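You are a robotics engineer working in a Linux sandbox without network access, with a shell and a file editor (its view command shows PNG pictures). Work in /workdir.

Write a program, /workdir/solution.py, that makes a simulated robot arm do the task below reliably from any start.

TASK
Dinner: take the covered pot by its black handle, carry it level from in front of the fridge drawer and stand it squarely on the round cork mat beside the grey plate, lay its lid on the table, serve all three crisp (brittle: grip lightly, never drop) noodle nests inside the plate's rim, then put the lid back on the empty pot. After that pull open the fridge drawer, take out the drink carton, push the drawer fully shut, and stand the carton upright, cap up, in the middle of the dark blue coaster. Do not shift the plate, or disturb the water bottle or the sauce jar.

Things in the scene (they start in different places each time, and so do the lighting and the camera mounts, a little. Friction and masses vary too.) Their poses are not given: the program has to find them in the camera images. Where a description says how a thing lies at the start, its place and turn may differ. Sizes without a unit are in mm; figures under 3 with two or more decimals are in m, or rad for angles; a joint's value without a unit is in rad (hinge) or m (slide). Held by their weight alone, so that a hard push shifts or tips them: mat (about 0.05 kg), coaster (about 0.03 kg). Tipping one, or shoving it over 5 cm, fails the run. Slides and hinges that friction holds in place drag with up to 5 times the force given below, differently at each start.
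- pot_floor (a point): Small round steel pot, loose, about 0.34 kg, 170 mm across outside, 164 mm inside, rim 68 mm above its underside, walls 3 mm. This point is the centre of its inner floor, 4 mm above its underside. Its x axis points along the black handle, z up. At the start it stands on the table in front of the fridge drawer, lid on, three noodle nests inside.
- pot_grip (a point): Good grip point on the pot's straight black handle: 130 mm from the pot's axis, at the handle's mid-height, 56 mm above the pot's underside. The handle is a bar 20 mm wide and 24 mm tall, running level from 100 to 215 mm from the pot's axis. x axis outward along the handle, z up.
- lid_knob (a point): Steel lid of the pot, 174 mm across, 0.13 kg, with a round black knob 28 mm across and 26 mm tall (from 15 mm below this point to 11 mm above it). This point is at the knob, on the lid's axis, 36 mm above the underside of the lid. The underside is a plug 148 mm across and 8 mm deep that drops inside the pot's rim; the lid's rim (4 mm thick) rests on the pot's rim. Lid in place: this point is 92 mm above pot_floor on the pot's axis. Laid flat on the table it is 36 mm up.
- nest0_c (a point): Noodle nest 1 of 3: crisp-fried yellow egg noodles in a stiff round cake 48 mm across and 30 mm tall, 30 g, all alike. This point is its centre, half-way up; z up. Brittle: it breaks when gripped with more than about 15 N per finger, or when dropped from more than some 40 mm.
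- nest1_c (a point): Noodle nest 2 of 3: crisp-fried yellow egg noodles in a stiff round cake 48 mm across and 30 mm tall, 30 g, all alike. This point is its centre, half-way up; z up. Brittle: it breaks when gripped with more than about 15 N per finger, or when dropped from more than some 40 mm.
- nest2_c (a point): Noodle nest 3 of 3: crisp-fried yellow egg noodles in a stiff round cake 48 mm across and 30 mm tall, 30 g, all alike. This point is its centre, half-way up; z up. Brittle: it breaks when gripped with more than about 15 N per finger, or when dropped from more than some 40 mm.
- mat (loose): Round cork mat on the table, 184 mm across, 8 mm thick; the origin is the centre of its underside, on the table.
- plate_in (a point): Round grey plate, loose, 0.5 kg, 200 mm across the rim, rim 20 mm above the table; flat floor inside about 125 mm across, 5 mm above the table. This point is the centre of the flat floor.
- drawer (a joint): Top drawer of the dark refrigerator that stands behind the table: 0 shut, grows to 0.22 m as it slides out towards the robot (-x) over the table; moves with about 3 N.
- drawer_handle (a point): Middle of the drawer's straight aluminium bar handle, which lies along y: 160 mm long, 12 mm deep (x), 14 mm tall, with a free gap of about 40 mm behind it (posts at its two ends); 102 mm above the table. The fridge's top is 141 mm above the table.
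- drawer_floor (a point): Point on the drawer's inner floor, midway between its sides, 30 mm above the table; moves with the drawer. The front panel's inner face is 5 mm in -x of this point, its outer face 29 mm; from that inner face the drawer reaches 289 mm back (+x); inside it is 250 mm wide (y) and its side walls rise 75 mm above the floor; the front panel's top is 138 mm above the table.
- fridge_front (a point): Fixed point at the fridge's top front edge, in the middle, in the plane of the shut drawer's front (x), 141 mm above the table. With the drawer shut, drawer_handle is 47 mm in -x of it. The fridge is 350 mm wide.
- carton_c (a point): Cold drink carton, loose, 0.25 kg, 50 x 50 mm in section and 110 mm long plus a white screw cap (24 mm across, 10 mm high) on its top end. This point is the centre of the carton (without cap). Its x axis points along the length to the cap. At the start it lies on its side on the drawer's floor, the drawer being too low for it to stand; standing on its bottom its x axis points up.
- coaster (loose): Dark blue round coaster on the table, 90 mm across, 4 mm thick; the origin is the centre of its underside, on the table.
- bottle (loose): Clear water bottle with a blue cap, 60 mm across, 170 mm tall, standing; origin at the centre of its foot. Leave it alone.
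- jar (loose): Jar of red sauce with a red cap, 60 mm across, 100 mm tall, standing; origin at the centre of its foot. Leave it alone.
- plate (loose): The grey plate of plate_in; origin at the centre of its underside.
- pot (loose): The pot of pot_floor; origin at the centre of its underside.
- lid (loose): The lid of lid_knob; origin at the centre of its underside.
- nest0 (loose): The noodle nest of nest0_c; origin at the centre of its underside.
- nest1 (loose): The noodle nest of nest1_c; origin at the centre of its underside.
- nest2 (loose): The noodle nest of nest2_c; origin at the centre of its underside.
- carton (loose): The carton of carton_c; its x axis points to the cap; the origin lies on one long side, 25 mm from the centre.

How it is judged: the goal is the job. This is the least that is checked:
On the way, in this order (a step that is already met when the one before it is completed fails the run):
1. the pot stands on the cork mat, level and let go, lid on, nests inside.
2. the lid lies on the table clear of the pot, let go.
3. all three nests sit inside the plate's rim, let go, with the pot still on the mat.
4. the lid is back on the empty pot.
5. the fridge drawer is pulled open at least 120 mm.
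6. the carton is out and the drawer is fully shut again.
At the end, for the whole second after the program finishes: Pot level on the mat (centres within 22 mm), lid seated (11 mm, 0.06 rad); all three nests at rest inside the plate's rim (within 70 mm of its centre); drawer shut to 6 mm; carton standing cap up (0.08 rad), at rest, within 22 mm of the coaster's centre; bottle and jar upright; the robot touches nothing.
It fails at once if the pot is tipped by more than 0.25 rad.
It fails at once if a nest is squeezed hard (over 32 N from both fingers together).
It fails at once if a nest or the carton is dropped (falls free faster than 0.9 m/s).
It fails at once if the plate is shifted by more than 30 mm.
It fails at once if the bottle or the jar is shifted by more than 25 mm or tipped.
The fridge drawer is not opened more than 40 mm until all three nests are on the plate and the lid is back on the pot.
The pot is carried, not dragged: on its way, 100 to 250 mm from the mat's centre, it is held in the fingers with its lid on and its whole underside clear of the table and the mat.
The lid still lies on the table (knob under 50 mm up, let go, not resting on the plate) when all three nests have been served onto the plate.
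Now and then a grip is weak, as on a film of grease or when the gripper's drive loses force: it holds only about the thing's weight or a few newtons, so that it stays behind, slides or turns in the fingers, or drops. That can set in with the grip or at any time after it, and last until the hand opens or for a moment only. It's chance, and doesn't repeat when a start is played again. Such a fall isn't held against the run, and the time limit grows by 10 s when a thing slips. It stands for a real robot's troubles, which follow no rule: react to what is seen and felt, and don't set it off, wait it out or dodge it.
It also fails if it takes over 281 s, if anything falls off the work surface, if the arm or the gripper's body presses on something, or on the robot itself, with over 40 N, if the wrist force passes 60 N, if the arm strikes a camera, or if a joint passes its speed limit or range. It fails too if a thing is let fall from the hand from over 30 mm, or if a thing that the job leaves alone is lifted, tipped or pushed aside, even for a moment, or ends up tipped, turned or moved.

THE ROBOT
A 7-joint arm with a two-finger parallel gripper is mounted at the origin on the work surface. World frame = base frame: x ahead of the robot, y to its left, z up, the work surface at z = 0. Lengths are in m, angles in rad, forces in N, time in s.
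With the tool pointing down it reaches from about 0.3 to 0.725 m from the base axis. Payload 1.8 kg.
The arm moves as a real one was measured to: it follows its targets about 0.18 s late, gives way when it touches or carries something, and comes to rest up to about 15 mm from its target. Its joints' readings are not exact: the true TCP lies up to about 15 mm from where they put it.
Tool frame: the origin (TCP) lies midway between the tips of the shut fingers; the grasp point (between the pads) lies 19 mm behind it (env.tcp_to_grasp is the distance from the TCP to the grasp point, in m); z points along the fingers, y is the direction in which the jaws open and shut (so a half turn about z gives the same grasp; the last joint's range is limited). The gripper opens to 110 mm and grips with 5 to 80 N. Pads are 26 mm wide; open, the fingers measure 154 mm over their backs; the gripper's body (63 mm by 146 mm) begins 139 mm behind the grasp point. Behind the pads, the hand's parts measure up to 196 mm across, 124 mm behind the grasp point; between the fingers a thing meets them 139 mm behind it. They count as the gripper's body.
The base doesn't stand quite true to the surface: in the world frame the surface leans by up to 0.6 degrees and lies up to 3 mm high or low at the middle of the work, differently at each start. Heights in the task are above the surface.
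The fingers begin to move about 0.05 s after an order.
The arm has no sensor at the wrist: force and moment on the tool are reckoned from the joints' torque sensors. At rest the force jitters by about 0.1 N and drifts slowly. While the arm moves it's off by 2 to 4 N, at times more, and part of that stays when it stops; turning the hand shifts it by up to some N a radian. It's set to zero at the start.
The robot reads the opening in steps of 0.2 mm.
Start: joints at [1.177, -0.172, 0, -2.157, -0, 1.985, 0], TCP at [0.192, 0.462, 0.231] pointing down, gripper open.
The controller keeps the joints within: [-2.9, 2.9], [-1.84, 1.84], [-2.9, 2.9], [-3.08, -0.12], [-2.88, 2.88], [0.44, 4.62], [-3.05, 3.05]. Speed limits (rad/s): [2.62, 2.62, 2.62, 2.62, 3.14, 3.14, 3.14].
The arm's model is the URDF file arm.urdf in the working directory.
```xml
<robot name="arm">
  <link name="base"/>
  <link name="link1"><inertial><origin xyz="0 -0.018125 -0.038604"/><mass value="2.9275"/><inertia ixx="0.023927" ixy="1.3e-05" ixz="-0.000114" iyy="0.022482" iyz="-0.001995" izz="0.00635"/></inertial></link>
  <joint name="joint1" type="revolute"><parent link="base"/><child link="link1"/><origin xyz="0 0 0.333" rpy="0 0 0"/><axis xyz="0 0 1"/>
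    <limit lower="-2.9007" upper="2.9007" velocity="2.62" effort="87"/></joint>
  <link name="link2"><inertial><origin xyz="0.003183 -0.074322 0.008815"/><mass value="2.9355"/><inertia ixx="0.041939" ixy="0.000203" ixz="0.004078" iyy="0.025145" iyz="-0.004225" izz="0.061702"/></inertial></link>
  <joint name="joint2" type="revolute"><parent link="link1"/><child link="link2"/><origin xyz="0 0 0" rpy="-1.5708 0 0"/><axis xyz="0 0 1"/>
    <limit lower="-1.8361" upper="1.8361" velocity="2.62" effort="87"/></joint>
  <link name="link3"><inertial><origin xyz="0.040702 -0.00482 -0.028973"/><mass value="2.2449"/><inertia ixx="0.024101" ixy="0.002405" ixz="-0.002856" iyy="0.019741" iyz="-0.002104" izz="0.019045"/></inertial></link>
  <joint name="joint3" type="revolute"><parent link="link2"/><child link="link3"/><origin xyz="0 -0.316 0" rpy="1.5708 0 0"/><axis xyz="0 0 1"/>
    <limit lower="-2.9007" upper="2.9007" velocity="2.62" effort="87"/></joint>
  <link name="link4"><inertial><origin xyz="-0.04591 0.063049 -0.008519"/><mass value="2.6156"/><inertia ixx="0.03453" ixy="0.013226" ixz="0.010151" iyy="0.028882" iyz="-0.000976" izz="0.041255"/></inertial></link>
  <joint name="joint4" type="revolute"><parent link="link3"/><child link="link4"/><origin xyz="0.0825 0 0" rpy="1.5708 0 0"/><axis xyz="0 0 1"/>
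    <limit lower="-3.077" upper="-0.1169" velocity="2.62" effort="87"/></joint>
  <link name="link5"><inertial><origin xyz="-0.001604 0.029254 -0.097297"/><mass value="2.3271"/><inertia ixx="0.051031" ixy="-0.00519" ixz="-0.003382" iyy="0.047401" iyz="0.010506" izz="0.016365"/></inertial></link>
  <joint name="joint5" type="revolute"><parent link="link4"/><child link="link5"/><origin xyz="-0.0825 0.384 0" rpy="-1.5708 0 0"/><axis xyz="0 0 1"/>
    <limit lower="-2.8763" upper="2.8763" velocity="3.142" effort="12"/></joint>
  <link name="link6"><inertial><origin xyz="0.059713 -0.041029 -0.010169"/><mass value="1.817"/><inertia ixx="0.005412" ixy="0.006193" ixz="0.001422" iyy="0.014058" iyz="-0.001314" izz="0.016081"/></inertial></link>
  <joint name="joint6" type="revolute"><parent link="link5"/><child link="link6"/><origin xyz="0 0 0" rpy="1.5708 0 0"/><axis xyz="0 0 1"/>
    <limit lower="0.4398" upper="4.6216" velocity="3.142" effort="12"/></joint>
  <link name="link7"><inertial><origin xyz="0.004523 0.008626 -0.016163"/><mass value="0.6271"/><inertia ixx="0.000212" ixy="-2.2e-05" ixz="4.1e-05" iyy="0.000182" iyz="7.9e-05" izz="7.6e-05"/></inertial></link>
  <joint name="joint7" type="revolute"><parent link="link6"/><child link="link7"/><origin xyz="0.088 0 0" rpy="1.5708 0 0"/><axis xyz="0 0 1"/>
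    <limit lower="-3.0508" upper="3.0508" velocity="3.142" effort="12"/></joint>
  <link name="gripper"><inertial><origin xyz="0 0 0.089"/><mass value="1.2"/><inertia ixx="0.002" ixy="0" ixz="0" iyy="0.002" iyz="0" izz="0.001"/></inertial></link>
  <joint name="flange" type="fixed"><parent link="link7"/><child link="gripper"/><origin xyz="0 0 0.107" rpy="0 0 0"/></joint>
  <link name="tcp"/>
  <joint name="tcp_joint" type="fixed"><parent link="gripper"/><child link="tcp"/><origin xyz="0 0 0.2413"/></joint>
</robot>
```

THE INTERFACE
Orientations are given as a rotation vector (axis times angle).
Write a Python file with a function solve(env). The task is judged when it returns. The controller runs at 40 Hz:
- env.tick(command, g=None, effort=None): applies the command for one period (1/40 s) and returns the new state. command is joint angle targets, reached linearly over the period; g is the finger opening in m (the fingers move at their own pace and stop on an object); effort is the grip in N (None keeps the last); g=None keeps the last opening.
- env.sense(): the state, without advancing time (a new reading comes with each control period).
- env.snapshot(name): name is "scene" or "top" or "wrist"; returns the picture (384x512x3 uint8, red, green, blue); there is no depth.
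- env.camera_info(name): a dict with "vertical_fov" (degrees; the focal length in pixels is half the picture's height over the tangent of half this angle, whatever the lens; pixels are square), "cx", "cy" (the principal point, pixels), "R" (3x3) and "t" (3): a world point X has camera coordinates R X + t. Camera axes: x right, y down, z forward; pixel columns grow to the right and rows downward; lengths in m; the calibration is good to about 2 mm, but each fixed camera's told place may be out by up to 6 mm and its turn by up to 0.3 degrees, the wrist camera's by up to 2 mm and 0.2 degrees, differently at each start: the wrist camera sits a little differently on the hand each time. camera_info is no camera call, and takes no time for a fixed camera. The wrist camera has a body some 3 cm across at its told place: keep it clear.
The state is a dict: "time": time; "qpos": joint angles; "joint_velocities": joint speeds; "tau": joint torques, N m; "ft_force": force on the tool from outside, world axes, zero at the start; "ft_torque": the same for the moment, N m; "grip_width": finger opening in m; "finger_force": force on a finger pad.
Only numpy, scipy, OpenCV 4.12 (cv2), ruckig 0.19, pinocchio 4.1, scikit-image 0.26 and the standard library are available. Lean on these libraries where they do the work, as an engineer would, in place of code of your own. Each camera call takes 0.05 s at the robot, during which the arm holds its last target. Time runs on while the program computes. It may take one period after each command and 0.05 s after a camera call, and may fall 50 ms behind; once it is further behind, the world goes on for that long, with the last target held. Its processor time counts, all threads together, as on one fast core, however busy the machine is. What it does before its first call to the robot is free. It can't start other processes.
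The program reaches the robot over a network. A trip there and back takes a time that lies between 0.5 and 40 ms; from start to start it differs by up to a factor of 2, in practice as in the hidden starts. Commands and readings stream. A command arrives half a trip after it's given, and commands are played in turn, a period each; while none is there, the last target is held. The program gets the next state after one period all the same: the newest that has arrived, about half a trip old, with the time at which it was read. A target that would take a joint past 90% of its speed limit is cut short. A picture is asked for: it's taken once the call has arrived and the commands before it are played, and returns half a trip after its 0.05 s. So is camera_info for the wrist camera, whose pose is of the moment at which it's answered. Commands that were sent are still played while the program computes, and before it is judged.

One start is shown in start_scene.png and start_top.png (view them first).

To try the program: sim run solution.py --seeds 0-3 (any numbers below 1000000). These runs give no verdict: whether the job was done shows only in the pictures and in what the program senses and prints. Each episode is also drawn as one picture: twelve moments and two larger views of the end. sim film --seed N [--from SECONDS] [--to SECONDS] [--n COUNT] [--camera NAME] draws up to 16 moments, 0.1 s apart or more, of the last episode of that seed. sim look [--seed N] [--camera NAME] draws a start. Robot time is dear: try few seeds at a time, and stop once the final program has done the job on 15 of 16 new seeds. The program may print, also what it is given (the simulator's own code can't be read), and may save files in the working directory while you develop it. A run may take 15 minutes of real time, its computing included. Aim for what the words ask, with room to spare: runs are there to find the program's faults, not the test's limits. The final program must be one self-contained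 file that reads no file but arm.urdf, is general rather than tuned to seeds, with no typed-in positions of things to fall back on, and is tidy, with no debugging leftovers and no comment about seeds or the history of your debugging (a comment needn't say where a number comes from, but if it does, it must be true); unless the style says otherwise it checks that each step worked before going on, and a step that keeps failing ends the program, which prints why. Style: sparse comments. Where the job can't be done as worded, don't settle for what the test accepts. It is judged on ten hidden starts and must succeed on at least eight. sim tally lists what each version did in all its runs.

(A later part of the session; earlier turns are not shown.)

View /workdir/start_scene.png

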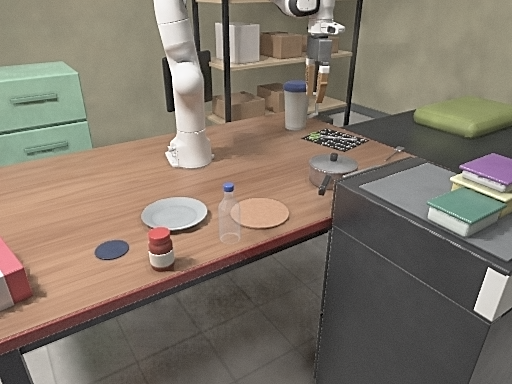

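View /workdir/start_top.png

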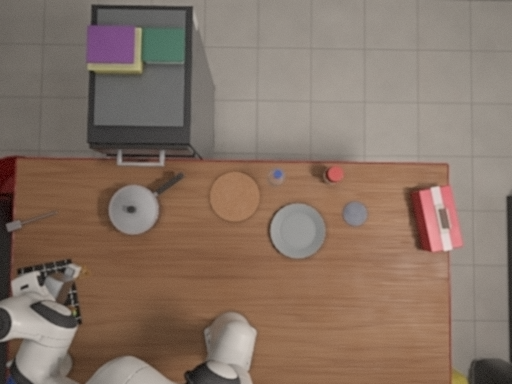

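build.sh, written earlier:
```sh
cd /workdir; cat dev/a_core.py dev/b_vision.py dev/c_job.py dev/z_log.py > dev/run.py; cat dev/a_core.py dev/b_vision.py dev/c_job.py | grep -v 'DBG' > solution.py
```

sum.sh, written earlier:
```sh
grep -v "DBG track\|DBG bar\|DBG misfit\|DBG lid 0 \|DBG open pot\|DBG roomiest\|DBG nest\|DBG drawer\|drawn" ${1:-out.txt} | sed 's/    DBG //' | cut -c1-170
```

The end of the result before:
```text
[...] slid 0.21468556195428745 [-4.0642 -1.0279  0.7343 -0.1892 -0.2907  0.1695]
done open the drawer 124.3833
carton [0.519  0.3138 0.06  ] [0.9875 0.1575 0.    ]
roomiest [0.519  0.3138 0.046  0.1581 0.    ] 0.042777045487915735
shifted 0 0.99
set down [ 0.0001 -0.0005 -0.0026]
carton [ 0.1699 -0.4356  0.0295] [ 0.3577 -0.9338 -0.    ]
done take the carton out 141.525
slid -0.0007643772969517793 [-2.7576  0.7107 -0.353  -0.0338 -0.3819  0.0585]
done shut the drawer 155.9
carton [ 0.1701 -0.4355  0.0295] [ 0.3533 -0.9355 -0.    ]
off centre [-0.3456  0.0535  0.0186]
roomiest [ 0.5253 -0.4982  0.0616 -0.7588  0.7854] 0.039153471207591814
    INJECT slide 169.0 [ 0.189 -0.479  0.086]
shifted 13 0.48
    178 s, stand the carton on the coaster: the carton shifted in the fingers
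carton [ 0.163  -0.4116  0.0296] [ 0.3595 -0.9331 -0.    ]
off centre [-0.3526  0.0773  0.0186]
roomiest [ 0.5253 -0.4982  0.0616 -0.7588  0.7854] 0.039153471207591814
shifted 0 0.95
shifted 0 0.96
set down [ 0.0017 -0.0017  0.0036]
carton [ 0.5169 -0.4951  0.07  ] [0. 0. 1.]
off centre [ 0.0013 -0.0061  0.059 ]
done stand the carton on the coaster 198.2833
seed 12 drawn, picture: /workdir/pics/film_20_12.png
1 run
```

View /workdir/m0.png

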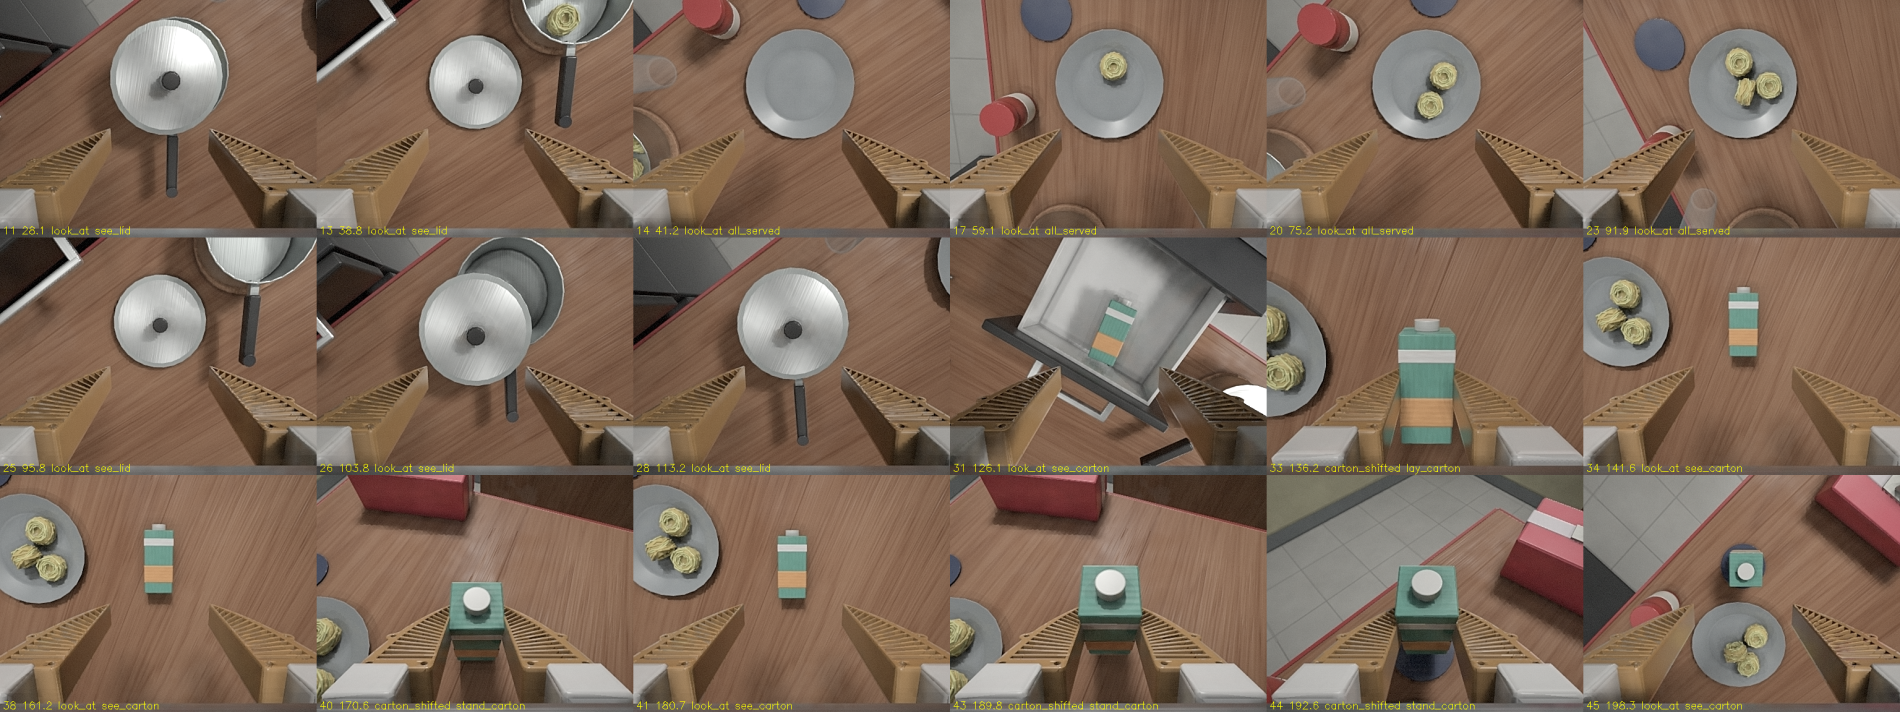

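```bash
cd /workdir; PYTHONPATH=dev python3 - <<'E'
from ed import Ed
e=Ed('a_core')
e.cut("def swing(","# ------",'''def swing(a, b, u, bow=0.0):
    """Poses from a to b, passing round the base rather than across it, and bowing in towards it if asked."""
    out, turn = straight(a, b, u), bearing(b) - bearing(a)
    radius = span(a) + (span(b) - span(a)) * u
    radius -= np.clip(radius - 0.32, 0, bow) * min(abs(turn) / 0.4, 1) * np.sin(np.pi * u)
    out[:, :2] = unit(bearing(a) + turn * u)[:, :2] * radius[:, None]
    return out


''')
e.rep("from itertools import product","from functools import partial\nfrom itertools import product")
e.save()
e=Ed('c_job')
e.cut("        for rise in np.arange(0, 0.3, 0.02):","    def free_spot",'''        for rise, bow in product(np.arange(0, 0.3, 0.02), (0, 0.06, 0.12)):
            ends = np.array([arm.hand, goal])
            ends[:, 2] = np.maximum(ends[:, 2], ends[:, 2].min() + rise)
            if clearance(placed(points, swing(*ends, np.linspace(0, 1, 20), bow)), obstacles) > 0.02:
                break
        return arm.move(*ends, goal, speed=speed, way=partial(swing, bow=bow), stop=stop)

''')
e.save()
E
cat dev/c_job.py
```

```text
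# ---------------------------------------------------------------- the job

POT_GRIP = 0.120
POT_CARRY = 0.033
KNOB_TIP = 0.023
NEST_TIP, NEST_OPENING, NEST_EFFORT = 0.008, 0.062, 8.0
BAR_TIP = 0.014
CARTON_LEAN = np.pi / 4
NO_LOAD = np.zeros((0, 3))


def about_pot(a, b, u):
    """Hand poses that take the held pot's centre along a straight line."""
    out = straight(a, b, u)
    out[:, :3] += POT_GRIP * (straight(unit(a[3]), unit(b[3]), u) - unit(out[:, 3]))
    return out


class Dinner:
    """Places are the centres of the things' undersides, as the wrist camera last saw them."""

    def __init__(self, env):
        self.env = env
        self.arm = Arm(env)
        self.lens = env.camera_info("wrist")
        tip, R = self.arm.frame()
        self.mount_R = np.array(self.lens["R"]) @ R
        self.mount_at = R.T @ (-np.array(self.lens["R"]).T @ self.lens["t"] - tip)
        top = self.top_view()
        rough = survey(top)
        self.pot, self.plate, self.mat, self.coaster, self.bottle, self.jar, self.bar = (
            rough[name] for name in ("pot", "plate", "mat", "coaster", "bottle", "jar", "bar"))
        self.heading = handle_heading(top, self.pot)
        self.table = Plan(top, np.array([0.3, 0, 0]), 0.8, 0.005)
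        self.room_map = self.map_room(top)
        self.top_shift = np.zeros(3)
        self.drawer_out = 0.0
        self.lid, self.lid_tilt, self.lid_spot = self.pot + LID_ON_POT * UP, 0.0, None
        self.lid_yaw = 0.0
        self.on_plate, self.served, self.touched = [], [], []
        self.bar_now = self.carton = self.carton_near = self.carton_spot = self.gripped = self.pattern = None
        self.pot_moved = self.lid_moved = self.drawer_moved = self.plate_seen = self.coaster_seen = False

    # ---- looking

    def top_view(self):
        lens = self.env.camera_info("top")
        R = np.array(lens["R"])
        return View(self.env.snapshot("top"), lens, R, -R.T @ lens["t"])

    def look(self):
        self.arm.settle()
        image = self.env.snapshot("wrist")
        tip, R = self.arm.frame(np.array(self.env.sense()["qpos"]))
        view = View(image, self.lens, self.mount_R @ R.T, tip + R @ self.mount_at)
        view.hide_hand(tip, R, self.arm.width)
        return view

    def look_at(self, place, height, yaw=None, back=0.045):
        """Picture with the place clear of the fingers, their tips the given height above it."""
        if yaw is None:
            yaw = bearing(place) + np.clip(self.arm.hand[3] - bearing(place), -1.2, 1.2)
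        hand = pose(place - back * unit(yaw) + height * UP, yaw)
        hand[:2] *= np.clip(span(hand), 0.32, 0.72 - 0.5 * max(height - 0.22, 0)) / span(hand)
        self.travel(hand)
        self.arm.opening = OPEN
        self.arm.wait(0.15)
        return self.look()

    def locate(self, name, view, place, radius, height, reach=0.04):
        centre = find_circle(view, place + height * UP, radius, reach)
        if centre is None:
            raise Retry(f"the {name} is not where it should be")
        return centre - height * UP

    # ---- getting about

    def map_room(self, top):
        """Distance from every table cell to the nearest one that is not bare wood, the pot apart."""
        table = self.table
        bare = table.clear & (table.warm > 0.07) & (table.green > -0.14)
        for z in (0, POT_RIM):
            bare |= distances(top.at_height(table.points, z), self.pot_shape(self.pot, self.heading)) < 0.02
        bare = cv2.morphologyEx(bare.astype(np.uint8), cv2.MORPH_CLOSE, np.ones((2, 2)))
        return cv2.distanceTransform(bare, cv2.DIST_L2, 5) * table.cell

    def room(self, points):
        cells = np.round((points - self.top_shift - self.table.points[0, 0]) / self.table.cell).astype(int)
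        cells = np.clip(cells, 0, len(self.room_map) - 1)
        return self.room_map[cells[..., 0], cells[..., 1]]

    @staticmethod
    def pot_shape(pot, heading):
        return [post(pot, LID_R, pot[2] + LID_ON_POT + LID_RIM + 0.008),
                block(pot + 0.15 * unit(heading), 0.135, HANDLE_W, pot[2] + POT_RIM, heading)]

    def fridge_shape(self, out):
        """The fridge with its drawer, as a hollow box, pulled out this far."""
        x, y, z = np.eye(3)
        bar, base = self.bar - out * x, self.bar[2]
        shape = [block(self.bar + (BAR_TO_FRONT + 0.25) * x, 0.5, FRIDGE_W, base + FRIDGE_H),
                 block(bar + 0.02 * x, 0.052, BAR_L, base + BAR_Z + 0.007),
                 block(bar + (BAR_TO_FRONT + PANEL_T / 2) * x, PANEL_T, FRIDGE_W, base + FRIDGE_H)]
        return shape + [block(bar + 0.22 * x + side * (DRAWER_W / 2 + 0.005) * y, 0.3, 0.01, base + DRAWER_WALL)
                        for side in (-1, 1)]

    def fixtures(self):
        return [post(self.bottle, BOTTLE_R, BOTTLE_H + 0.005), post(self.jar, BOTTLE_R, JAR_H + 0.005),
                post(np.zeros(3), 0.13, 0.5)] + self.fridge_shape(self.drawer_out)

    def obstacles(self):
        things = self.fixtures() + self.pot_shape(self.pot, self.heading)
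        things.append(post(self.plate, PLATE_R, self.plate[2] + PLATE_FLOOR + NEST_H))
        if self.lid is not None:
            things += [post(self.lid, LID_R, self.lid[2] + 0.02), post(self.lid, KNOB_R, self.lid[2] + KNOB_TOP)]
        if self.carton is not None:
            centre, R = self.carton
            things.append(post(centre, 0.036, centre[2] + 0.065) if R[2, 0] > 0.5 else
                          block(centre, CARTON_L, CARTON_W, centre[2] + CARTON_W / 2, bearing(R[:, 0])))
        return things

    def travel(self, goal, load=NO_LOAD, speed=0.4, stop=None):
        """Go to the goal, no higher than it takes to keep hand and load clear on the way."""
        arm, obstacles = self.arm, self.obstacles()
        points = np.vstack([hand_points(max(arm.opening, arm.width)), load])
        for rise, bow in product(np.arange(0, 0.3, 0.02), (0, 0.06, 0.12)):
            ends = np.array([arm.hand, goal])
            ends[:, 2] = np.maximum(ends[:, 2], ends[:, 2].min() + rise)
            if clearance(placed(points, swing(*ends, np.linspace(0, 1, 20), bow)), obstacles) > 0.02:
                break
        return arm.move(*ends, goal, speed=speed, way=partial(swing, bow=bow), stop=stop)

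    def free_spot(self, radius, nearest, keep_off=(), reach=(0.37, 0.6)):
        """The reachable place closest to `nearest` with this much bare table round it."""
        spots = grid(np.arange(0.05, 0.65, 0.015), np.arange(-0.6, 0.6, 0.015), [0.0])
        spots = spots[(span(spots) > reach[0]) & (span(spots) < reach[1])]
        others = self.obstacles() + [post(self.mat, MAT_R, 1), *keep_off]
        short = np.maximum(radius - np.minimum(self.room(spots), distances(spots, others)), 0)
        best = np.argmin(span(spots, nearest) + 50 * short)
        if short[best] > 0.02:
            raise Failed("there is no free place on the table")
        return spots[best] + self.table_height(spots[best]) * UP

    def table_height(self, place):
        known = np.array([self.bar, self.mat, self.plate] + self.touched)
        return np.average(known[:, 2], weights=1 / (span(known, place) + 0.02) ** 2)

    # ---- picking and placing

    def achieve(self, name, done, act, tries=TRIES):
        """Look, and act on what is seen, until the step is seen to be done."""
        reason = "it is still not done"
        for left in range(tries, -1, -1):
            try:
                if done():
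                    print("DBG done", name, self.arm.state["time"])
                    return
                if left:
                    act()
            except Retry as trouble:
                reason = str(trouble)
                print(f"{self.arm.state['time']:.0f} s, {name}: {reason}")
        raise Failed(f"could not {name}: {reason}")

    def roomiest(self, hands, costs, opening, obstacles, enough):
        """Of the hand poses, the cheapest one that can be reached from above with enough room."""
        points = hand_points(opening)
        points = np.vstack([placed(points, hands).transpose(1, 0, 2) + z * UP for z in (0, 0.025, 0.05)])
        gaps = distances(points, obstacles).min(0)
        wrists = span(placed(np.array([-0.35 * UP]), hands)[:, 0])
        cramped = np.maximum(enough - gaps, 0) + 0.2 * np.maximum(np.abs(wrists - 0.53) - 0.19, 0)
        best = np.argmin(np.array(costs) + 100 * cramped)
        print("DBG roomiest", hands[best], gaps[best])
        return hands[best]

    def pick(self, name, grip, opening, size, effort, above=0.045, speed=0.06):
        arm = self.arm
        arm.opening = opening
        self.travel(raised(grip, above))
        self.close_on(name, grip, opening, size, effort, speed)

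    def close_on(self, name, grip, opening, size, effort, speed, least=None):
        arm = self.arm
        arm.settle(0.002)
        if arm.probe(grip, 7, speed) and arm.tip[2] > grip[2] + 0.004:
            self.give_up(opening, f"the fingers met something above the {name}")
        arm.settle()
        if not (least or size) - 0.009 < arm.grip(size, effort) < size + 0.006:
            self.give_up(opening, f"the {name} is not between the fingers")

    def set_down(self, hand, force, beyond=0.006):
        """Lower until the load touches; an early touch is tried once more, as it may be sensor noise."""
        arm, rest = self.arm, self.arm.wrench(12)[:3]
        for _ in range(2):
            if not arm.probe(raised(hand, -beyond), force, 0.022, rest) or arm.tip[2] < hand[2] + 0.004:
                break
        print("DBG set down", self.arm.tip - hand[:3])

    def let_go(self, opening, rise=0.09):
        self.arm.release(opening)
        self.arm.settle(0.002, 0.4)
        self.arm.move(raised(self.arm.hand, rise), accel=0.7)

    def give_up(self, opening, reason):
        self.let_go(opening)
        raise Retry(reason)

    # ---- the pot

    def take_bearings(self):
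        """Measure the mat and the drawer's bar, and with them the top camera's error."""
        view = self.look_at(np.array([self.bar[0] - 0.08, (self.bar[1] + self.mat[1]) / 2, 0]), 0.3, 0.0)
        mat = self.locate("mat", view, self.mat, MAT_R, MAT_H, 0.05)
        shift, self.mat = mat - self.mat, mat
        for place in (self.top_shift, self.pot, self.lid, self.plate, self.coaster, self.bottle, self.jar, self.bar):
            place += shift
        self.bar = find_bar(view, self.bar)
        return True

    def pot_on_mat(self):
        arm = self.arm
        yaw = near_yaw(self.heading + np.pi, self.pot + POT_GRIP * unit(self.heading))
        view = self.look_at(self.pot, 0.19, yaw, back=0.06)
        self.pot = self.locate("pot", view, self.pot, LID_R, LID_ON_POT + LID_RIM, 0.06)
        self.lid = self.pot + LID_ON_POT * UP
        self.heading = handle_heading(view, self.pot, self.heading, 0.4)
        print("DBG pot", self.pot, self.heading, self.mat)
        if not self.pot_moved:
            self.bar[2] = self.pot[2]
        elif 0.05 < span(self.pot, self.mat) < 0.25:
            mat, share = fit_circle(self.look_at(self.mat, 0.2, arm.hand[3]), self.mat + MAT_H * UP, MAT_R,
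                                    (0.03, 0.012, 0.005, 0.003), free_height=False)
            if share > 0.6:
                self.mat = mat - MAT_H * UP
        if span(self.pot, self.mat) > 0.011:
            return False
        self.mat[2] = self.pot[2] - MAT_H
        return True

    def pot_route(self):
        """Hand poses that take the pot to the mat with the most room and leave its handle out of the way."""
        start = self.arm.hand.copy()
        start[2] += POT_CARRY - max(self.pot[2] - self.bar[2] - 0.002, 0)
        outline = [rim_points(self.pot + z * UP, LID_R, 20) for z in (-0.015, 0.075)]
        handle = self.pot + POT_RIM * UP + np.outer(np.linspace(0.1, HANDLE_TO + 0.01, 6), unit(self.heading))
        points = np.vstack([in_hand(np.vstack(outline + [handle]), self.arm.hand), hand_points(HANDLE_W)[::5]])
        start[0] -= np.clip(0.02 - clearance(placed(points, start), self.fridge_shape(0)), 0, 0.03)
        obstacles = self.fixtures() + [post(self.plate, PLATE_R - 0.03, PLATE_RIM)]
        later = self.fridge_shape(DRAWER_TRAVEL) + [post(self.plate, PLATE_R + 0.02, 1), post(self.bottle, 0.06, 1)]

        def holding(centre, yaw):
            return pose(centre * [1, 1, 0] - POT_GRIP * unit(yaw) + start[2] * UP, yaw)

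        def cost(route):
            hands = np.vstack([about_pot(a, b, np.linspace(0.1, 1, 7)) for a, b in zip([start] + route, route)])
            gaps = distances(placed(points, hands), obstacles).min(1)
            gaps = np.minimum(gaps, self.room(hands[:, :3] + POT_GRIP * unit(hands[:, 3])) - 0.02)
            reach = np.maximum(np.abs(span(hands) - 0.52) - 0.18, 0)
            twist = np.maximum(np.abs(hands[:, 3] - bearing(hands)) - 2.8, 0)
            length = np.linalg.norm(np.diff(np.vstack([start, hands]), axis=0) * [1, 1, 1, 0.1, 0], axis=1).sum()
            return 1000 * np.sum(np.maximum(0.04 - gaps, 0) ** 2 + reach ** 2) + 10 * twist.sum() + length

        def end_cost(end):
            tip = self.mat + np.outer(np.linspace(0.12, HANDLE_TO, 5), -unit(end[3]))
            return (1000 * max(0.04 - clearance(tip, later), 0) ** 2 + 20 * max(0.34 - span(end), 0)
                    + 0.03 * abs(end[3] - start[3]) + 0.03 * abs(end[3]))

        ends = sorted((holding(self.mat, yaw) for yaw in np.linspace(-1.6, 1.6, 17)), key=end_cost)[:4]
        vias = [self.pot + (self.mat - self.pot) * share - [back, 0, 0]
                for share, back in product((0, 0.25, 0.5), (0, 0.04, 0.09))]
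        routes = [[holding(via, start[3] + (end[3] - start[3]) * share), end]
                  for end, via, share in product(ends, vias, (0, 0.3, 0.7))]
        via, end = min(routes, key=lambda route: cost(route) + end_cost(route[-1]))
        # Short legs near the mat: a pot that had slipped unnoticed would shove it.
        left = span(via[:3] + POT_GRIP * unit(via[3]), self.mat)
        stops = [1 - gap / left for gap in (0.175, 0.115, 0.055, 0) if gap < left - 0.015 or not gap]
        return [start, via, *about_pot(via, end, np.array(stops))]

    def held_lid(self, expected):
        """Centre of the lid's rim in the tool frame, or None if it is not near where it is expected."""
        view = self.look()
        tip, R = self.arm.frame()
        near = np.linspace(-0.006, 0.006, 7)
        centre = track_circle(view, tip + (expected + grid(near, near, np.arange(-0.006, 0.028, 0.003))) @ R.T, LID_R)
        print("DBG held", None if centre is None else R.T @ (centre - tip), self.arm.hand[4])
        return None if centre is None else R.T @ (centre - tip)

    def carry_pot(self):
        arm = self.arm
        place = self.pot + POT_GRIP * unit(self.heading) + HANDLE_Z * UP
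        yaw = arm.hand[3] + wrap(self.heading + np.pi - arm.hand[3])
        self.pick("handle", pose(place - 0.021 * UP, yaw), 0.042, HANDLE_W, 80, above=0.05, speed=0.07)
        standing = arm.hand.copy()
< truncated lines 294-467 >
... in others if span(other, nest) > NEST_R]
        hands, costs = [], []
        for yaw, lean, shift in product(yaws, np.linspace(-0.39, 0.39, 7), np.linspace(-0.008, 0.008, 5)):
            hands.append(pose(nest + (shift + 0.012 * lean) * unit(yaw) + (NEST_TIP + 0.004 * abs(lean)) * UP, yaw, lean))
            costs.append(0.6 * abs(lean) + 50 * abs(shift) + 0.05 * abs(yaw - self.arm.hand[3]))
        return self.roomiest(hands, costs, NEST_OPENING, in_way, 0.009)

    def nest_place(self, offset, grip):
        """Hand pose that puts the held nest on the plate's floor, leaving room for the ones to come."""
        in_way = self.fixtures() + self.pot_shape(self.pot, self.heading)
        in_way += [post(nest, NEST_R, nest[2] + NEST_H) for nest in self.served]
        slots = np.vstack([rim_points(self.plate + PLATE_FLOOR * UP, radius, 36) for radius in (0.034, 0.042, 0.05)])
        awkward = 30 * span(slots, self.plate) + span(slots, self.pot) * -0.5
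        for nest in self.served:
            awkward += 8 * np.abs(span(slots, nest) - 0.059) + 200 * np.maximum(0.055 - span(slots, nest), 0)
        hands, costs = [], []
        for slot, yaw in product(np.argsort(awkward)[:8], bearing(self.plate) + np.linspace(-2.4, 2.4, 25)):
            hand = pose(slots[slot], yaw, grip[4])
            hand[:3] -= rotation(hand) @ offset
            hands.append(hand)
            costs.append(awkward[slot] + 0.05 * abs(yaw - grip[3]))
        return self.roomiest(hands, costs, NEST_OPENING, in_way, 0.012)

    def serve_nest(self):
        arm = self.arm
        nests, others = self.waiting_nests()
        nest = min(nests, key=lambda n: span(n, self.plate))
        grip = self.nest_grip(nest, others, bearing(nest) + np.linspace(-2.2, 2.2, 23))
        arm.opening = NEST_OPENING
        self.travel(raised(grip, 0.085))
        close = find_nests(self.look(), nest, 0.015)
        if close:
            print("DBG nest", nest, close[0] - nest, span(nest, self.pot))
            drift = close[0] - nest
            nest, others = close[0], [other + drift for other in others]
            if self.in_pot(nest):
                self.pot = self.pot + drift
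        grip = self.nest_grip(nest, others, grip[3] + np.linspace(-0.1, 0.1, 3))
        arm.move(raised(grip, 0.075))
        arm.settle(0.002)
        arm.move(raised(grip, 0.034), speed=0.12)
        self.close_on("nest", grip, NEST_OPENING, 2 * NEST_R, NEST_EFFORT, 0.035, least=NEST_H)
        down = self.nest_place(in_hand(nest, arm.hand), grip)
        # A nest that scraped up the wall would tip the pot.
        off_wall = max(span(nest, self.pot) - 0.042, 0) * self.in_pot(nest) * unit(bearing(self.pot - nest))
        lifted = [grip + np.r_[0.6 * off_wall + 0.003 * UP, 0, 0],
                  np.r_[(grip[:3] + off_wall)[:2], self.pot[2] + POT_RIM + NEST_TIP + 0.018, grip[3:]]]
        load = in_hand(np.vstack([rim_points(nest + z * UP, NEST_R, 8) for z in (0, NEST_H)]), arm.hand)
        if (arm.move(*lifted, speed=0.15, accel=0.6, stop=arm.lost)
                or self.travel(raised(down, 0.045), load, 0.25, arm.lost)
                or arm.move(raised(down, 0.012), speed=0.1, stop=arm.lost)):
            self.give_up(NEST_OPENING, "the nest slipped out")
        arm.settle(0.002)
        self.set_down(down, 3.5, 0.002)
        self.let_go(NEST_OPENING, 0.06)

    # ---- the drawer

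    def see_drawer(self):
        """Measure from straight above the bar how far the drawer is out."""
        guess = self.bar - [self.drawer_out, 0, 0]
        view = self.look_at(guess, 0.2, np.pi / 2, back=0.02)
        self.bar_now = find_bar(view, guess, 0.06)
        if not self.drawer_moved:
            self.bar = self.bar_now
        self.drawer_out = self.bar[0] - self.bar_now[0]
        print("DBG drawer", self.drawer_out)
        return self.drawer_out

    def slide_drawer(self, out):
        """Draw the drawer out or push it home; the arm is left soft so that the rails guide it."""
        arm = self.arm
        grip = pose(self.bar_now + (BAR_Z - BAR_TIP) * UP, np.pi / 2)
        self.pick("drawer's bar", grip, 0.028, BAR_W, 60, above=0.045)
        self.drawer_moved, arm.trimming = True, False
        free = arm.wrench(8)[0]
        goal = np.r_[self.bar[0] - out, grip[1:]]
        arm.move(goal, speed=0.1, accel=0.4, stop=lambda: arm.lost() or abs(arm.wrench()[0] - free) > 30)
        if out == 0 and not arm.lost():
            arm.move(goal + [0.035, 0, 0, 0, 0], speed=0.025, stop=lambda: arm.lost() or free - arm.wrench()[0] > 24)
        arm.wait(0.2)
        self.drawer_out = self.bar[0] - arm.tip[0]
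        arm.move(np.r_[arm.tip, grip[3:]], speed=0.05)
        print("DBG slid", self.drawer_out, arm.wrench())
        arm.release(max(0.028, arm.width))
        arm.trimming = True
        arm.move(raised(arm.hand, 0.08))

    # ---- the carton

    def in_drawer(self, place):
        behind_bar = place[0] - self.bar[0] + self.drawer_out
        return self.drawer_out > 0.05 and behind_bar > BAR_TO_FRONT and abs(place[1] - self.bar[1]) < DRAWER_W / 2

    def floor_under(self, place):
        if self.in_drawer(place):
            return np.r_[place[:2], self.bar[2] + DRAWER_FLOOR]
        if span(place, self.coaster) < COASTER_R:
            return np.r_[place[:2], self.coaster[2] + COASTER_H]
        return np.r_[place[:2], self.table_height(place)]

    def see_carton(self):
        """Look where the carton should be, and from higher up and further round if it is not there."""
        place, self.carton = self.carton_near, None
        for height in (0.2, 0.36, 0.2, 0.2):
            view = self.look_at(self.floor_under(place), height, bearing(place))
            outline = carton_outline(view, self.floor_under(place) + CARTON_W * UP, 0.45)
            if outline is None:
                continue
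            place = view.lift(outline.mean(0), self.floor_under(place) + CARTON_W * UP)
            columns, rows = outline.astype(int).T
            whole = cv2.erode(view.clear, np.ones((5, 5)), borderValue=0)[rows, columns].all()
            found = find_carton(view, self.floor_under(place), 0.15) if whole and height < 0.3 else None
            if found and abs(self.floor_under(found[0])[2] - self.floor_under(place)[2]) < 0.01:
                self.carton, self.carton_near = found, found[0]
                print("DBG carton", found[0], found[1][:, 0])
                return found
        raise Retry("the carton is not to be seen")

    def carton_out(self):
        centre, _ = self.see_carton()
        return centre[0] < self.bar[0] - DRAWER_TRAVEL - 0.12 or abs(centre[1] - self.bar[1]) > FRIDGE_W / 2 + 0.08

    def take_carton(self, grip, opening):
        centre, R = self.carton
        self.pick("carton", grip, opening, CARTON_W, 40, above=0.055 + 0.04 * (R[2, 0] > 0.5), speed=0.07)
        self.carton, self.gripped = None, (in_hand(centre, grip), rotation(grip).T @ R)
        view = self.look()
        corners = view.project(centre + CARTON_CORNERS @ R.T).astype(int)
        middle = corners[:, 0].sum() // len(corners)
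        top, bottom = np.clip([corners[:, 1].min() + 3, corners[:, 1].max() - 3], 30, len(view.image) - 40)
        self.pattern = carton_pattern(view)[top:bottom, middle - 30:middle + 30], top, middle - 30

    def check_carton(self, dropped):
        self.carton_near = self.arm.tip
        if dropped or self.arm.lost():
            self.give_up(0.076, "the carton slipped out")

    def carton_shifted(self):
        """Whether the carton has slid or turned between the pads since it was gripped."""
        pattern, top, left = self.pattern
        strip = carton_pattern(self.look())[:, left:left + pattern.shape[1]]
        self.check_carton(False)
        match = cv2.matchTemplate(strip, pattern, cv2.TM_CCOEFF_NORMED)[:, 0]
        print("DBG shifted", match.argmax() - top, round(match.max(), 2))
        return abs(match.argmax() - top) > 8 or match.max() < 0.5

    def lay_carton(self):
        """Lay the carton on bare table near the coaster, cap outwards, ready to be stood up."""
        arm, (centre, R) = self.arm, self.carton
        spot = self.carton_spot
        hands, costs = [], []
        for flip, lean, shift in product((0, np.pi), (0, -0.2, 0.2), (0, -0.008, 0.008, -0.016, 0.016)):
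            yaw = near_yaw(bearing(R[:, 0]) + flip, centre)
            hands.append(pose(centre + (shift + 0.019 * lean) * unit(yaw) - 0.014 * UP, yaw, lean))
            costs.append(0.1 * flip + abs(lean) + 20 * abs(shift) + 30 * max(abs(yaw - bearing(centre)) - 2.8, 0))
        self.carton = None
        grip = self.roomiest(hands, costs, 0.068, self.obstacles(), 0.01)
        self.carton = centre, R
        self.take_carton(grip, 0.068)
        flipped = self.gripped[1][0, 0] < 0
        down = pose(spot + CARTON_W / 2 * UP, bearing(spot) + 2.6 * flipped * np.sign(grip[3] - bearing(grip)), grip[4])
        down[:3] -= rotation(down) @ self.gripped[0]
        route = [np.r_[grip[:2], self.bar[2] + FRIDGE_H + 0.035, grip[3:]]]
        if self.in_drawer(centre):
            route[0][0] += np.clip(self.bar[0] + BAR_TO_FRONT - (self.drawer_out - PANEL_T) / 2 - centre[0], -0.02, 0.02)
        if span(grip, down) > 0.3:
            for share in (0.1, 0.8):
                via = straight(route[0], down, np.array([share]))[0]
                via[:3] = 0.32 * unit(bearing(grip) + share * (bearing(down) - bearing(grip))) + route[0][2] * UP
                route.append(via)
        route += [np.r_[down[:2], route[0][2] - 0.05, down[3:]], raised(down, 0.07)]
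        self.check_carton(arm.move(route[0], speed=0.2, accel=0.7, stop=arm.lost))
        self.check_carton(arm.move(*route[1:], speed=0.3, accel=0.7, way=swing, stop=arm.lost))
        shifted = self.carton_shifted()
        error = self.lower_carton(down, shifted)
        if not shifted and abs(error) < 0.013:
            self.touched = [spot + error * UP]
            spot[2] += error

    def lower_carton(self, down, shifted):
        """Put the carton down; one that has shifted is held loosely, so that it settles flat as it lands.

        Returns how much higher than expected it landed.
        """
        arm = self.arm
        if shifted:
            arm.effort = 12.0
            arm.probe(raised(down, -0.003), 10, 0.03)
        else:
            self.check_carton(arm.move(raised(down, 0.012), speed=0.12, stop=arm.lost))
            arm.settle(0.002)
            self.set_down(down, 5, 0.014)
        self.carton_near = arm.tip
        self.let_go(0.076, 0.12)
        return self.carton_near[2] - down[2]

    def carton_on_coaster(self):
        if not self.coaster_seen:
            view = self.look_at(self.coaster, 0.2, bearing(self.coaster))
            self.coaster = self.locate("coaster", view, self.coaster, COASTER_R, COASTER_H)
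            self.coaster_seen = True
        centre, R = self.see_carton()
        print("DBG off centre", centre - self.coaster)
        return R[2, 0] > 0.5 and span(centre, self.coaster) < 0.012

    def leaning_grip(self, centre, yaw, lean):
        hand = pose(centre + 0.005 * UP, yaw, lean)
        hand[:3] += self.env.tcp_to_grasp * rotation(hand)[:, 2]
        return hand

    def stand_carton(self):
        """Grip the lying carton leaning over its cap; a quarter turn of the hand then stands it up."""
        arm, (centre, R) = self.arm, self.carton
        self.carton = None
        in_way, aim = self.obstacles(), self.coaster + COASTER_H * UP
        self.carton = centre, R
        if R[2, 0] > 0.5:
            yaws = [near_yaw(bearing(R[:, 1]) + k * np.pi / 2, centre) for k in range(4)]
            hands = [self.leaning_grip(centre, yaw, CARTON_LEAN) for yaw in yaws]
            grip = self.roomiest(hands, [(yaw - bearing(centre)) ** 2 for yaw in yaws], 0.076, in_way, 0.01)
        else:
            grip = self.leaning_grip(centre, near_yaw(bearing(R[:, 0]), centre), -CARTON_LEAN)
            if (abs(grip[3] - bearing(centre)) > 0.9 or not 0.33 < span(centre) < 0.53
                    or clearance(placed(hand_points(0.076), grip), in_way) < 0.01):
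                return self.lay_carton()
        self.take_carton(grip, 0.076)
        turns = np.linspace(-0.9, 0.9, 19)
        hands = [self.leaning_grip(aim + CARTON_L / 2 * UP, bearing(aim) + turn, CARTON_LEAN) for turn in turns]
        down = self.roomiest(hands, 0.3 * np.abs(turns), 0.076, in_way, 0.025)
        load = self.gripped[0] + CARTON_CORNERS @ self.gripped[1].T
        down[:3] = aim + CARTON_L / 2 * UP - rotation(down) @ self.gripped[0]
        outwards = bearing(self.carton_spot)
        lying = self.leaning_grip(self.carton_spot + CARTON_W / 2 * UP, outwards, -CARTON_LEAN)
        upright = pose(0.52 * unit(outwards) + (down[2] + 0.04) * UP, outwards, CARTON_LEAN)
        shifted = False
        if R[2, 0] < 0.5:
            self.check_carton(self.travel(raised(lying, 0.07), load, 0.2, arm.lost))
            self.check_carton(arm.move(upright, speed=0.25, accel=0.5, stop=arm.lost))
            shifted = self.carton_shifted()
        if not shifted:
            self.check_carton(self.travel(raised(down, 0.04), load, 0.22, arm.lost))
            if not self.carton_shifted():
                return self.lower_carton(down, False)
            self.check_carton(self.travel(raised(upright, 0.02), np.vstack([load, load + 0.03 * UP]), 0.22, arm.lost))
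        self.check_carton(arm.move(raised(lying, 0.08), speed=0.25, accel=0.5, stop=arm.lost))
        self.lower_carton(lying, True)
        raise Retry("the carton shifted in the fingers")

    def run(self):
        def look_again():
            self.arm.wait(0.3)

        self.achieve("find the mat and the drawer", self.take_bearings, look_again)
        self.achieve("stand the pot on the mat", self.pot_on_mat, self.carry_pot)
        self.lid_off()
        self.achieve("serve the nests", self.all_served, self.serve_nest, TRIES + 3)
        self.achieve("see the pot empty", self.pot_empty, look_again, 1)
        self.achieve("put the lid back", self.lid_on_pot, lambda: self.move_lid(self.pot + LID_ON_POT * UP))
        if span(self.pot, self.mat) > 0.016:
            self.achieve("stand the pot on the mat again", self.pot_on_mat, self.carry_pot)
        self.achieve("open the drawer", lambda: self.see_drawer() > DRAWER_TRAVEL - 0.035,
                     lambda: self.slide_drawer(DRAWER_TRAVEL))
        self.carton_near = self.bar_now + [0.15, 0, 0]
        self.carton_spot = self.free_spot(0.13, self.coaster, [post(self.coaster, COASTER_R, 1)], (0.4, 0.48))
        self.achieve("take the carton out", self.carton_out, self.lay_carton)
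        self.achieve("shut the drawer", lambda: self.see_drawer() < 0.003, lambda: self.slide_drawer(0))
        self.achieve("stand the carton on the coaster", self.carton_on_coaster, self.stand_carton)


def solve(env):
    try:
        Dinner(env).run()
    except Failed as reason:
        print("Stopped:", reason)
```

```bash
cd /workdir; PYTHONPATH=dev python3 - <<'E'
from ed import Ed
e=Ed('a_core')
e.rep("# Identified from recorded motions of this arm.","# Estimated from recorded motions of this arm.")
e.rep("def span(a, b=np.zeros(2)):","def span(a, b=(0, 0)):")
e.rep("        limits.max_velocity,","        limits.max_velocity,")
e.save()
e=Ed('b_vision')
e.rep('''from a pot whose underside's centre is given."""''','''from a pot whose underside's centre is given, and its contrast."""''')
e.cut("    score = (np.clip(middle","def bar_score",'''    ridge = np.clip(middle - (left + right) / 2 - np.abs(left - right) / 4, -1, 3)
    score = gaussian_filter1d((ridge * weight).sum(1) / (weight.sum(1) + 3), 2)
    return wrap(angles[score.argmax()]), score.max()


''')
e.rep('''    """A square of a view, redrawn on a plane through its centre, level unless axes are given. Rows run along x."""''','''    """A square of a view, redrawn on a plane that is level unless axes are given. Rows run along x."""''')
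e.save()
e=Ed('c_job')
e.rep("self.heading = handle_heading(top, self.pot)","self.heading, _ = handle_heading(top, self.pot)")
e.rep('''        self.heading = handle_heading(view, self.pot, self.heading, 0.4)
''','''        self.heading, contrast = handle_heading(view, self.pot, self.heading, 0.4)
        print("DBG contrast", contrast)
        if contrast < 0.6:
            self.heading, _ = handle_heading(view, self.pot)
            raise Retry("the handle is not where it should be")
''')
e.rep("x, y, z = np.eye(3)","x, y, _ = np.eye(3)")
e.cut("    def free_spot(","    def table_height",'''    def free_spot(self, radius, nearest, reach, beyond=0.0):
        """The place closest to `nearest` with this much bare table round it, and room for the hand beyond it."""
        spots = grid(np.arange(0.05, 0.65, 0.015), np.arange(-0.6, 0.6, 0.015), [0.0])
        spots = spots[(span(spots) > reach[0]) & (span(spots) < reach[1])]
        others = self.obstacles() + [post(self.mat, MAT_R, 1), post(self.coaster, COASTER_R, 1)]
        room = np.min([self.room(spots), distances(spots, others),
                       2 * self.room(spots + beyond * unit(bearing(spots)))], 0)
        short = np.maximum(radius - room, 0)
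        best = np.argmin(span(spots, nearest) + 50 * short)
        if short[best] > 0.03:
            raise Failed("there is no free place on the table")
        return spots[best] + self.table_height(spots[best]) * UP

''')
e.rep("self.free_spot(LID_R + 0.035, self.pot)","self.free_spot(LID_R + 0.035, self.pot, (0.37, 0.6))")
e.rep("self.free_spot(0.13, self.coaster, [post(self.coaster, COASTER_R, 1)], (0.4, 0.48))","self.free_spot(0.13, self.coaster, (0.4, 0.48), beyond=0.2)")
e.rep('''            rim = self.held_lid((KNOB_TIP - LID_RIM) * UP)
            if rim is None or arm.lost():
                self.give_up(0.056, "the lid slipped out")
            down[:3] = goal + LID_RIM * UP - rotation(down) @ rim
''','''            rim = self.held_lid((KNOB_TIP - LID_RIM) * UP)
            if arm.lost():
                self.give_up(0.056, "the lid slipped out")
            if rim is not None:
                down[:3] = goal + LID_RIM * UP - rotation(down) @ rim
''')
e.rep("            start = goal\n","            start = goal\n")
e.rep("goal + [0.035, 0, 0, 0, 0], speed=0.025","goal + [0.05, 0, 0, 0, 0], speed=0.03")
e.rep("free - arm.wrench()[0] > 24","free - arm.wrench()[0] > 23")
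e.rep("self.slide_drawer(DRAWER_TRAVEL))","self.slide_drawer(DRAWER_TRAVEL + 0.005))")
e.rep('''        spot = self.carton_spot
        hands, costs = [], []''','''        spot, standing = self.carton_spot, R[2, 0] > 0.5
        hands, costs = [], []''')
e.rep('''near_yaw(bearing(R[:, 0]) + flip, centre)
            hands.append(pose(centre + (shift + 0.019 * lean) * unit(yaw) - 0.014 * UP, yaw, lean))''','''near_yaw(bearing(R[:, 1]) - np.pi / 2 + flip, centre)
            tip = centre + (shift + 0.019 * lean) * unit(yaw) + (0.015 if standing else -0.014) * UP
            hands.append(pose(tip, yaw, lean))''')
e.rep('''        flipped = self.gripped[1][0, 0] < 0
        down = pose(spot + CARTON_W / 2 * UP, bearing(spot) + 2.6 * flipped * np.sign(grip[3] - bearing(grip)), grip[4])
''','''        turn = 2.6 * np.sign(grip[3] - bearing(grip)) if self.gripped[1][0, 0] < -0.5 else 0.0
        down = pose(spot + (CARTON_L if standing else CARTON_W) / 2 * UP, bearing(spot) + turn, grip[4])
''')
e.rep("self.bar[2] + FRIDGE_H + 0.035, grip[3:]]]","self.bar[2] + FRIDGE_H + 0.035 + 0.06 * standing, grip[3:]]]")
e.rep("            route[0][0] += np.clip(self.bar[0] + BAR_TO_FRONT - (self.drawer_out - PANEL_T) / 2 - centre[0], -0.02, 0.02)","            middle = self.bar[0] + BAR_TO_FRONT - (self.drawer_out - PANEL_T) / 2\n            route[0][0] += np.clip(middle - centre[0], -0.02, 0.02)")
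e.rep("            hands.append(pose(nest + (shift + 0.012 * lean) * unit(yaw) + (NEST_TIP + 0.004 * abs(lean)) * UP, yaw, lean))","            tip = nest + (shift + 0.012 * lean) * unit(yaw) + (NEST_TIP + 0.004 * abs(lean)) * UP\n            hands.append(pose(tip, yaw, lean))")
e.rep("+ span(slots, self.pot) * -0.5","- 0.5 * span(slots, self.pot)")
e.rep('''        yellow = [view.at_height(nest + NEST_H / 2 * UP, middle[2] + NEST_H / 2) for nest in find_nests(view, middle, 0.4)]
        nests = [nest - NEST_H / 2 * UP for nest in yellow if span(nest, self.plate) > PLATE_R - 0.01]
''','''        nests = [nest for nest in find_nests(view, middle, 0.4) if span(nest, self.plate) > PLATE_R - 0.01]
''')
e.rep('''The nests that are to be served from one place, the others there, and what else is in the way.''','''Nests to be served next (off the plate's edge, in the pot or on the table), and all those near them.''')
e.rep('''self.carton_spot)
''','''self.carton_spot)
''')
e.rep('''self.carton_on_coaster, self.stand_carton)
''','''self.carton_on_coaster, self.stand_carton)
        print(f"Done in {self.arm.state['time']:.0f} s. Off centre: pot {1000 * span(self.pot, self.mat):.0f} mm, "
              f"lid {1000 * span(self.lid, self.pot):.0f} mm, "
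              f"farthest nest {1000 * span(self.served, self.plate).max():.0f} mm, "
              f"carton {1000 * span(self.carton[0], self.coaster):.0f} mm. "
              f"Drawer out {1000 * self.drawer_out:.0f} mm.")
''')
e.save()
E
sh dev/build.sh; python3 -m py_compile solution.py; awk 'length>120{print FILENAME": "FNR}' solution.py; sim run dev/run.py --seeds 42,21,27,30 > out.txt; sh dev/sum.sh | grep -v "^held\|^done\|^served\|^carton"; grep "roomiest" out.txt | awk '{print $NF}' | cut -c1-6 | xargs
```

```text
solution.py: 470
seed 42: ran (171.37 s, 1.55 s of it while the program computed)
  peaks (forces smoothed over 0.04 s; joint_speed as a share of its limit): {'wrist_N': 24.47, 'joint_speed': 0.66}
  printed:
    LOG 6bfb1c
contrast 0.9381731
pot [0.4518 0.2728 0.0082] -0.7279815730018351 [ 0.4226 -0.0969  0.0028]
set down [ 0.0033 -0.0011  0.0017]
contrast 1.2482953
pot [ 0.426  -0.0999  0.0148] -2.746613574091885 [ 0.4226 -0.0969  0.0028]
set down [0.0005 0.0002 0.0006]
set down [ 0.     -0.0002  0.0013]
set down [ 0.0004 -0.0003  0.0006]
set down [-0.0001  0.      0.0008]
seat [ 0.0009  0.2178 -0.0072]
set down [ 0.0012 -0.0006 -0.0005]
seat [ 0.0014 -0.0016  0.0597]
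slid 0.20716429786228685 [ 1.8988 -0.3959 -0.7875  0.3283 -0.292  -0.4651]
shifted 0 1.0
set down [-0.0001 -0.0004 -0.0032]
slid 0.0003989736774600017 [ 1.388   0.265   0.7956  0.232  -0.0042 -0.5242]
off centre [-0.3263  0.0021  0.0203]
shifted 0 0.94
shifted 0 0.95
set down [ 0.0016 -0.0013  0.0039]
off centre [-0.0009 -0.0049  0.059 ]
    Done in 170 s. Off centre: pot 4 mm, lid 2 mm, farthest nest 35 mm, carton 5 mm. Drawer out 0 mm.
seed 21: ran (176.12 s, 1.52 s of it while the program computed)
  peaks (forces smoothed over 0.04 s; joint_speed as a share of its limit): {'wrist_N': 24.46, 'joint_speed': 0.65}
  printed:
    LOG 701769
contrast 1.4882259
pot [0.4066 0.2438 0.0052] 1.762824302236913 [0.4631 0.0204 0.0043]
    12 s, stand the pot on the mat: the pot slipped in the fingers
contrast 1.5186509
pot [0.406  0.2439 0.0052] 1.7410669800611824 [0.4631 0.0204 0.0043]
set down [ 0.0015  0.0004 -0.0002]
contrast 1.5296031
pot [0.4622 0.0173 0.0138] 2.3298771724182448 [0.4608 0.0203 0.0043]
set down [ 0.0007 -0.0003 -0.    ]
set down [ 0.0006 -0.0005  0.0044]
set down [-0.0004  0.0002 -0.0017]
set down [ 0.0006  0.0008 -0.0001]
seat [-0.0052  0.2222 -0.0088]
set down [ 0.0014 -0.0001  0.0003]
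seat [ 0.0024 -0.0004  0.0602]
slid 0.2130985600258411 [ 2.9152  2.8825 -1.1197 -0.0908  0.2231  0.1568]
shifted 0 1.0
set down [ 0.0007 -0.0004  0.0017]
slid 0.0005888137154864692 [ 0.5133  1.4375  0.2102 -0.1552  0.4608  0.1159]
off centre [-0.2202  0.0263  0.024 ]
shifted 0 0.93
shifted 0 0.93
set down [ 0.0023 -0.002   0.0057]
off centre [ 0.0022 -0.0066  0.059 ]
    Done in 175 s. Off centre: pot 3 mm, lid 2 mm, farthest nest 38 mm, carton 7 mm. Drawer out -1 mm.
seed 27: ran (187.16 s, 1.86 s of it while the program computed)
  peaks (forces smoothed over 0.04 s; joint_speed as a share of its limit): {'wrist_N': 24.95, 'joint_speed': 0.65}
  printed:
    LOG 3a5227
contrast 1.4624804
pot [0.4372 0.3159 0.0077] -1.6973449887576708 [0.5218 0.0036 0.0049]
set down [0.0028 0.0003 0.0018]
contrast 1.3190414
pot [0.5252 0.0006 0.0145] 3.126529892083517 [0.5218 0.0036 0.0049]
set down [ 0.0013  0.0008 -0.0012]
set down [ 0.0003 -0.0004  0.0006]
set down [-0.0001  0.0001 -0.001 ]
    84 s, serve the nests: the nest slipped out
set down [ 0.001  -0.001   0.0006]
seat [-0.0946  0.1937 -0.0074]
set down [ 0.001  -0.0002 -0.0008]
seat [ 0.0022 -0.001   0.0597]
slid 0.20499788234485672 [-1.4917  1.3134 -1.2332  0.2439  0.3829  0.0362]
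shifted 0 0.99
set down [ 0.0007 -0.0001 -0.0051]
slid 0.002595748451211244 [-1.7289  2.7574 -1.1847  0.4608  0.4353  0.0283]
off centre [-0.2723  0.1054  0.02  ]
shifted 0 0.94
shifted 0 0.96
set down [ 0.0011 -0.0013  0.0063]
off centre [-0.0038 -0.0057  0.059 ]
    Done in 186 s. Off centre: pot 2 mm, lid 2 mm, farthest nest 36 mm, carton 7 mm. Drawer out -0 mm.
seed 30: ran (175.07 s, 1.73 s of it while the program computed)
  peaks (forces smoothed over 0.04 s; joint_speed as a share of its limit): {'wrist_N': 23.45, 'joint_speed': 0.65}
  printed:
    LOG eb7327
contrast 1.3445902
pot [ 0.4617  0.3633 -0.0003] -1.0076127574026548 [ 0.5138  0.0088 -0.0001]
set down [ 0.0038 -0.0007 -0.0007]
contrast 1.574127
pot [0.5179 0.0069 0.0101] -2.5499608544266135 [ 0.5138  0.0088 -0.0001]
set down [ 0.0009  0.     -0.0019]
set down [ 0.0001 -0.0004  0.0013]
set down [0.0007 0.0001 0.    ]
set down [ 0.0006 -0.0003  0.0018]
seat [-0.0745  0.2008 -0.0095]
set down [ 0.0017 -0.0002 -0.0004]
seat [ 0.0027 -0.0009  0.0598]
slid 0.20915069500526418 [ 1.4025  1.6102 -3.4659  0.0391 -0.3803 -0.2203]
shifted 0 1.0
set down [ 0.0003 -0.0006 -0.0028]
slid 0.0006616065088643763 [-0.9941  0.8327 -1.4878  0.0302 -0.133  -0.0938]
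off centre [-0.3324  0.024   0.0177]
shifted 1 0.91
shifted 1 0.92
set down [ 0.0014 -0.0013  0.0041]
off centre [-0.0028 -0.0026  0.059 ]
    Done in 174 s. Off centre: pot 3 mm, lid 3 mm, farthest nest 34 mm, carton 4 mm. Drawer out 1 mm.
4 run
0.0096 0.0096 0.0635 0.0073 0.0073 0.0183 0.0111 0.0111 0.0114 0.0358 0.0383 0.0097 0.0097 0.0371 0.0074 0.0086 0.0132 0.0082 0.0082 0.0124 0.0429 0.0279 0.0081 0.0081 0.0421 0.0095 0.0095 0.0174 0.0093 0.0084 0.0134 0.0100 0.0079 0.0135 0.0272 0.0305 0.0091 0.0078 0.0976 0.0087 0.0119 0.0167 0.0104 0.0104 0.0100 0.0350 0.0711
```

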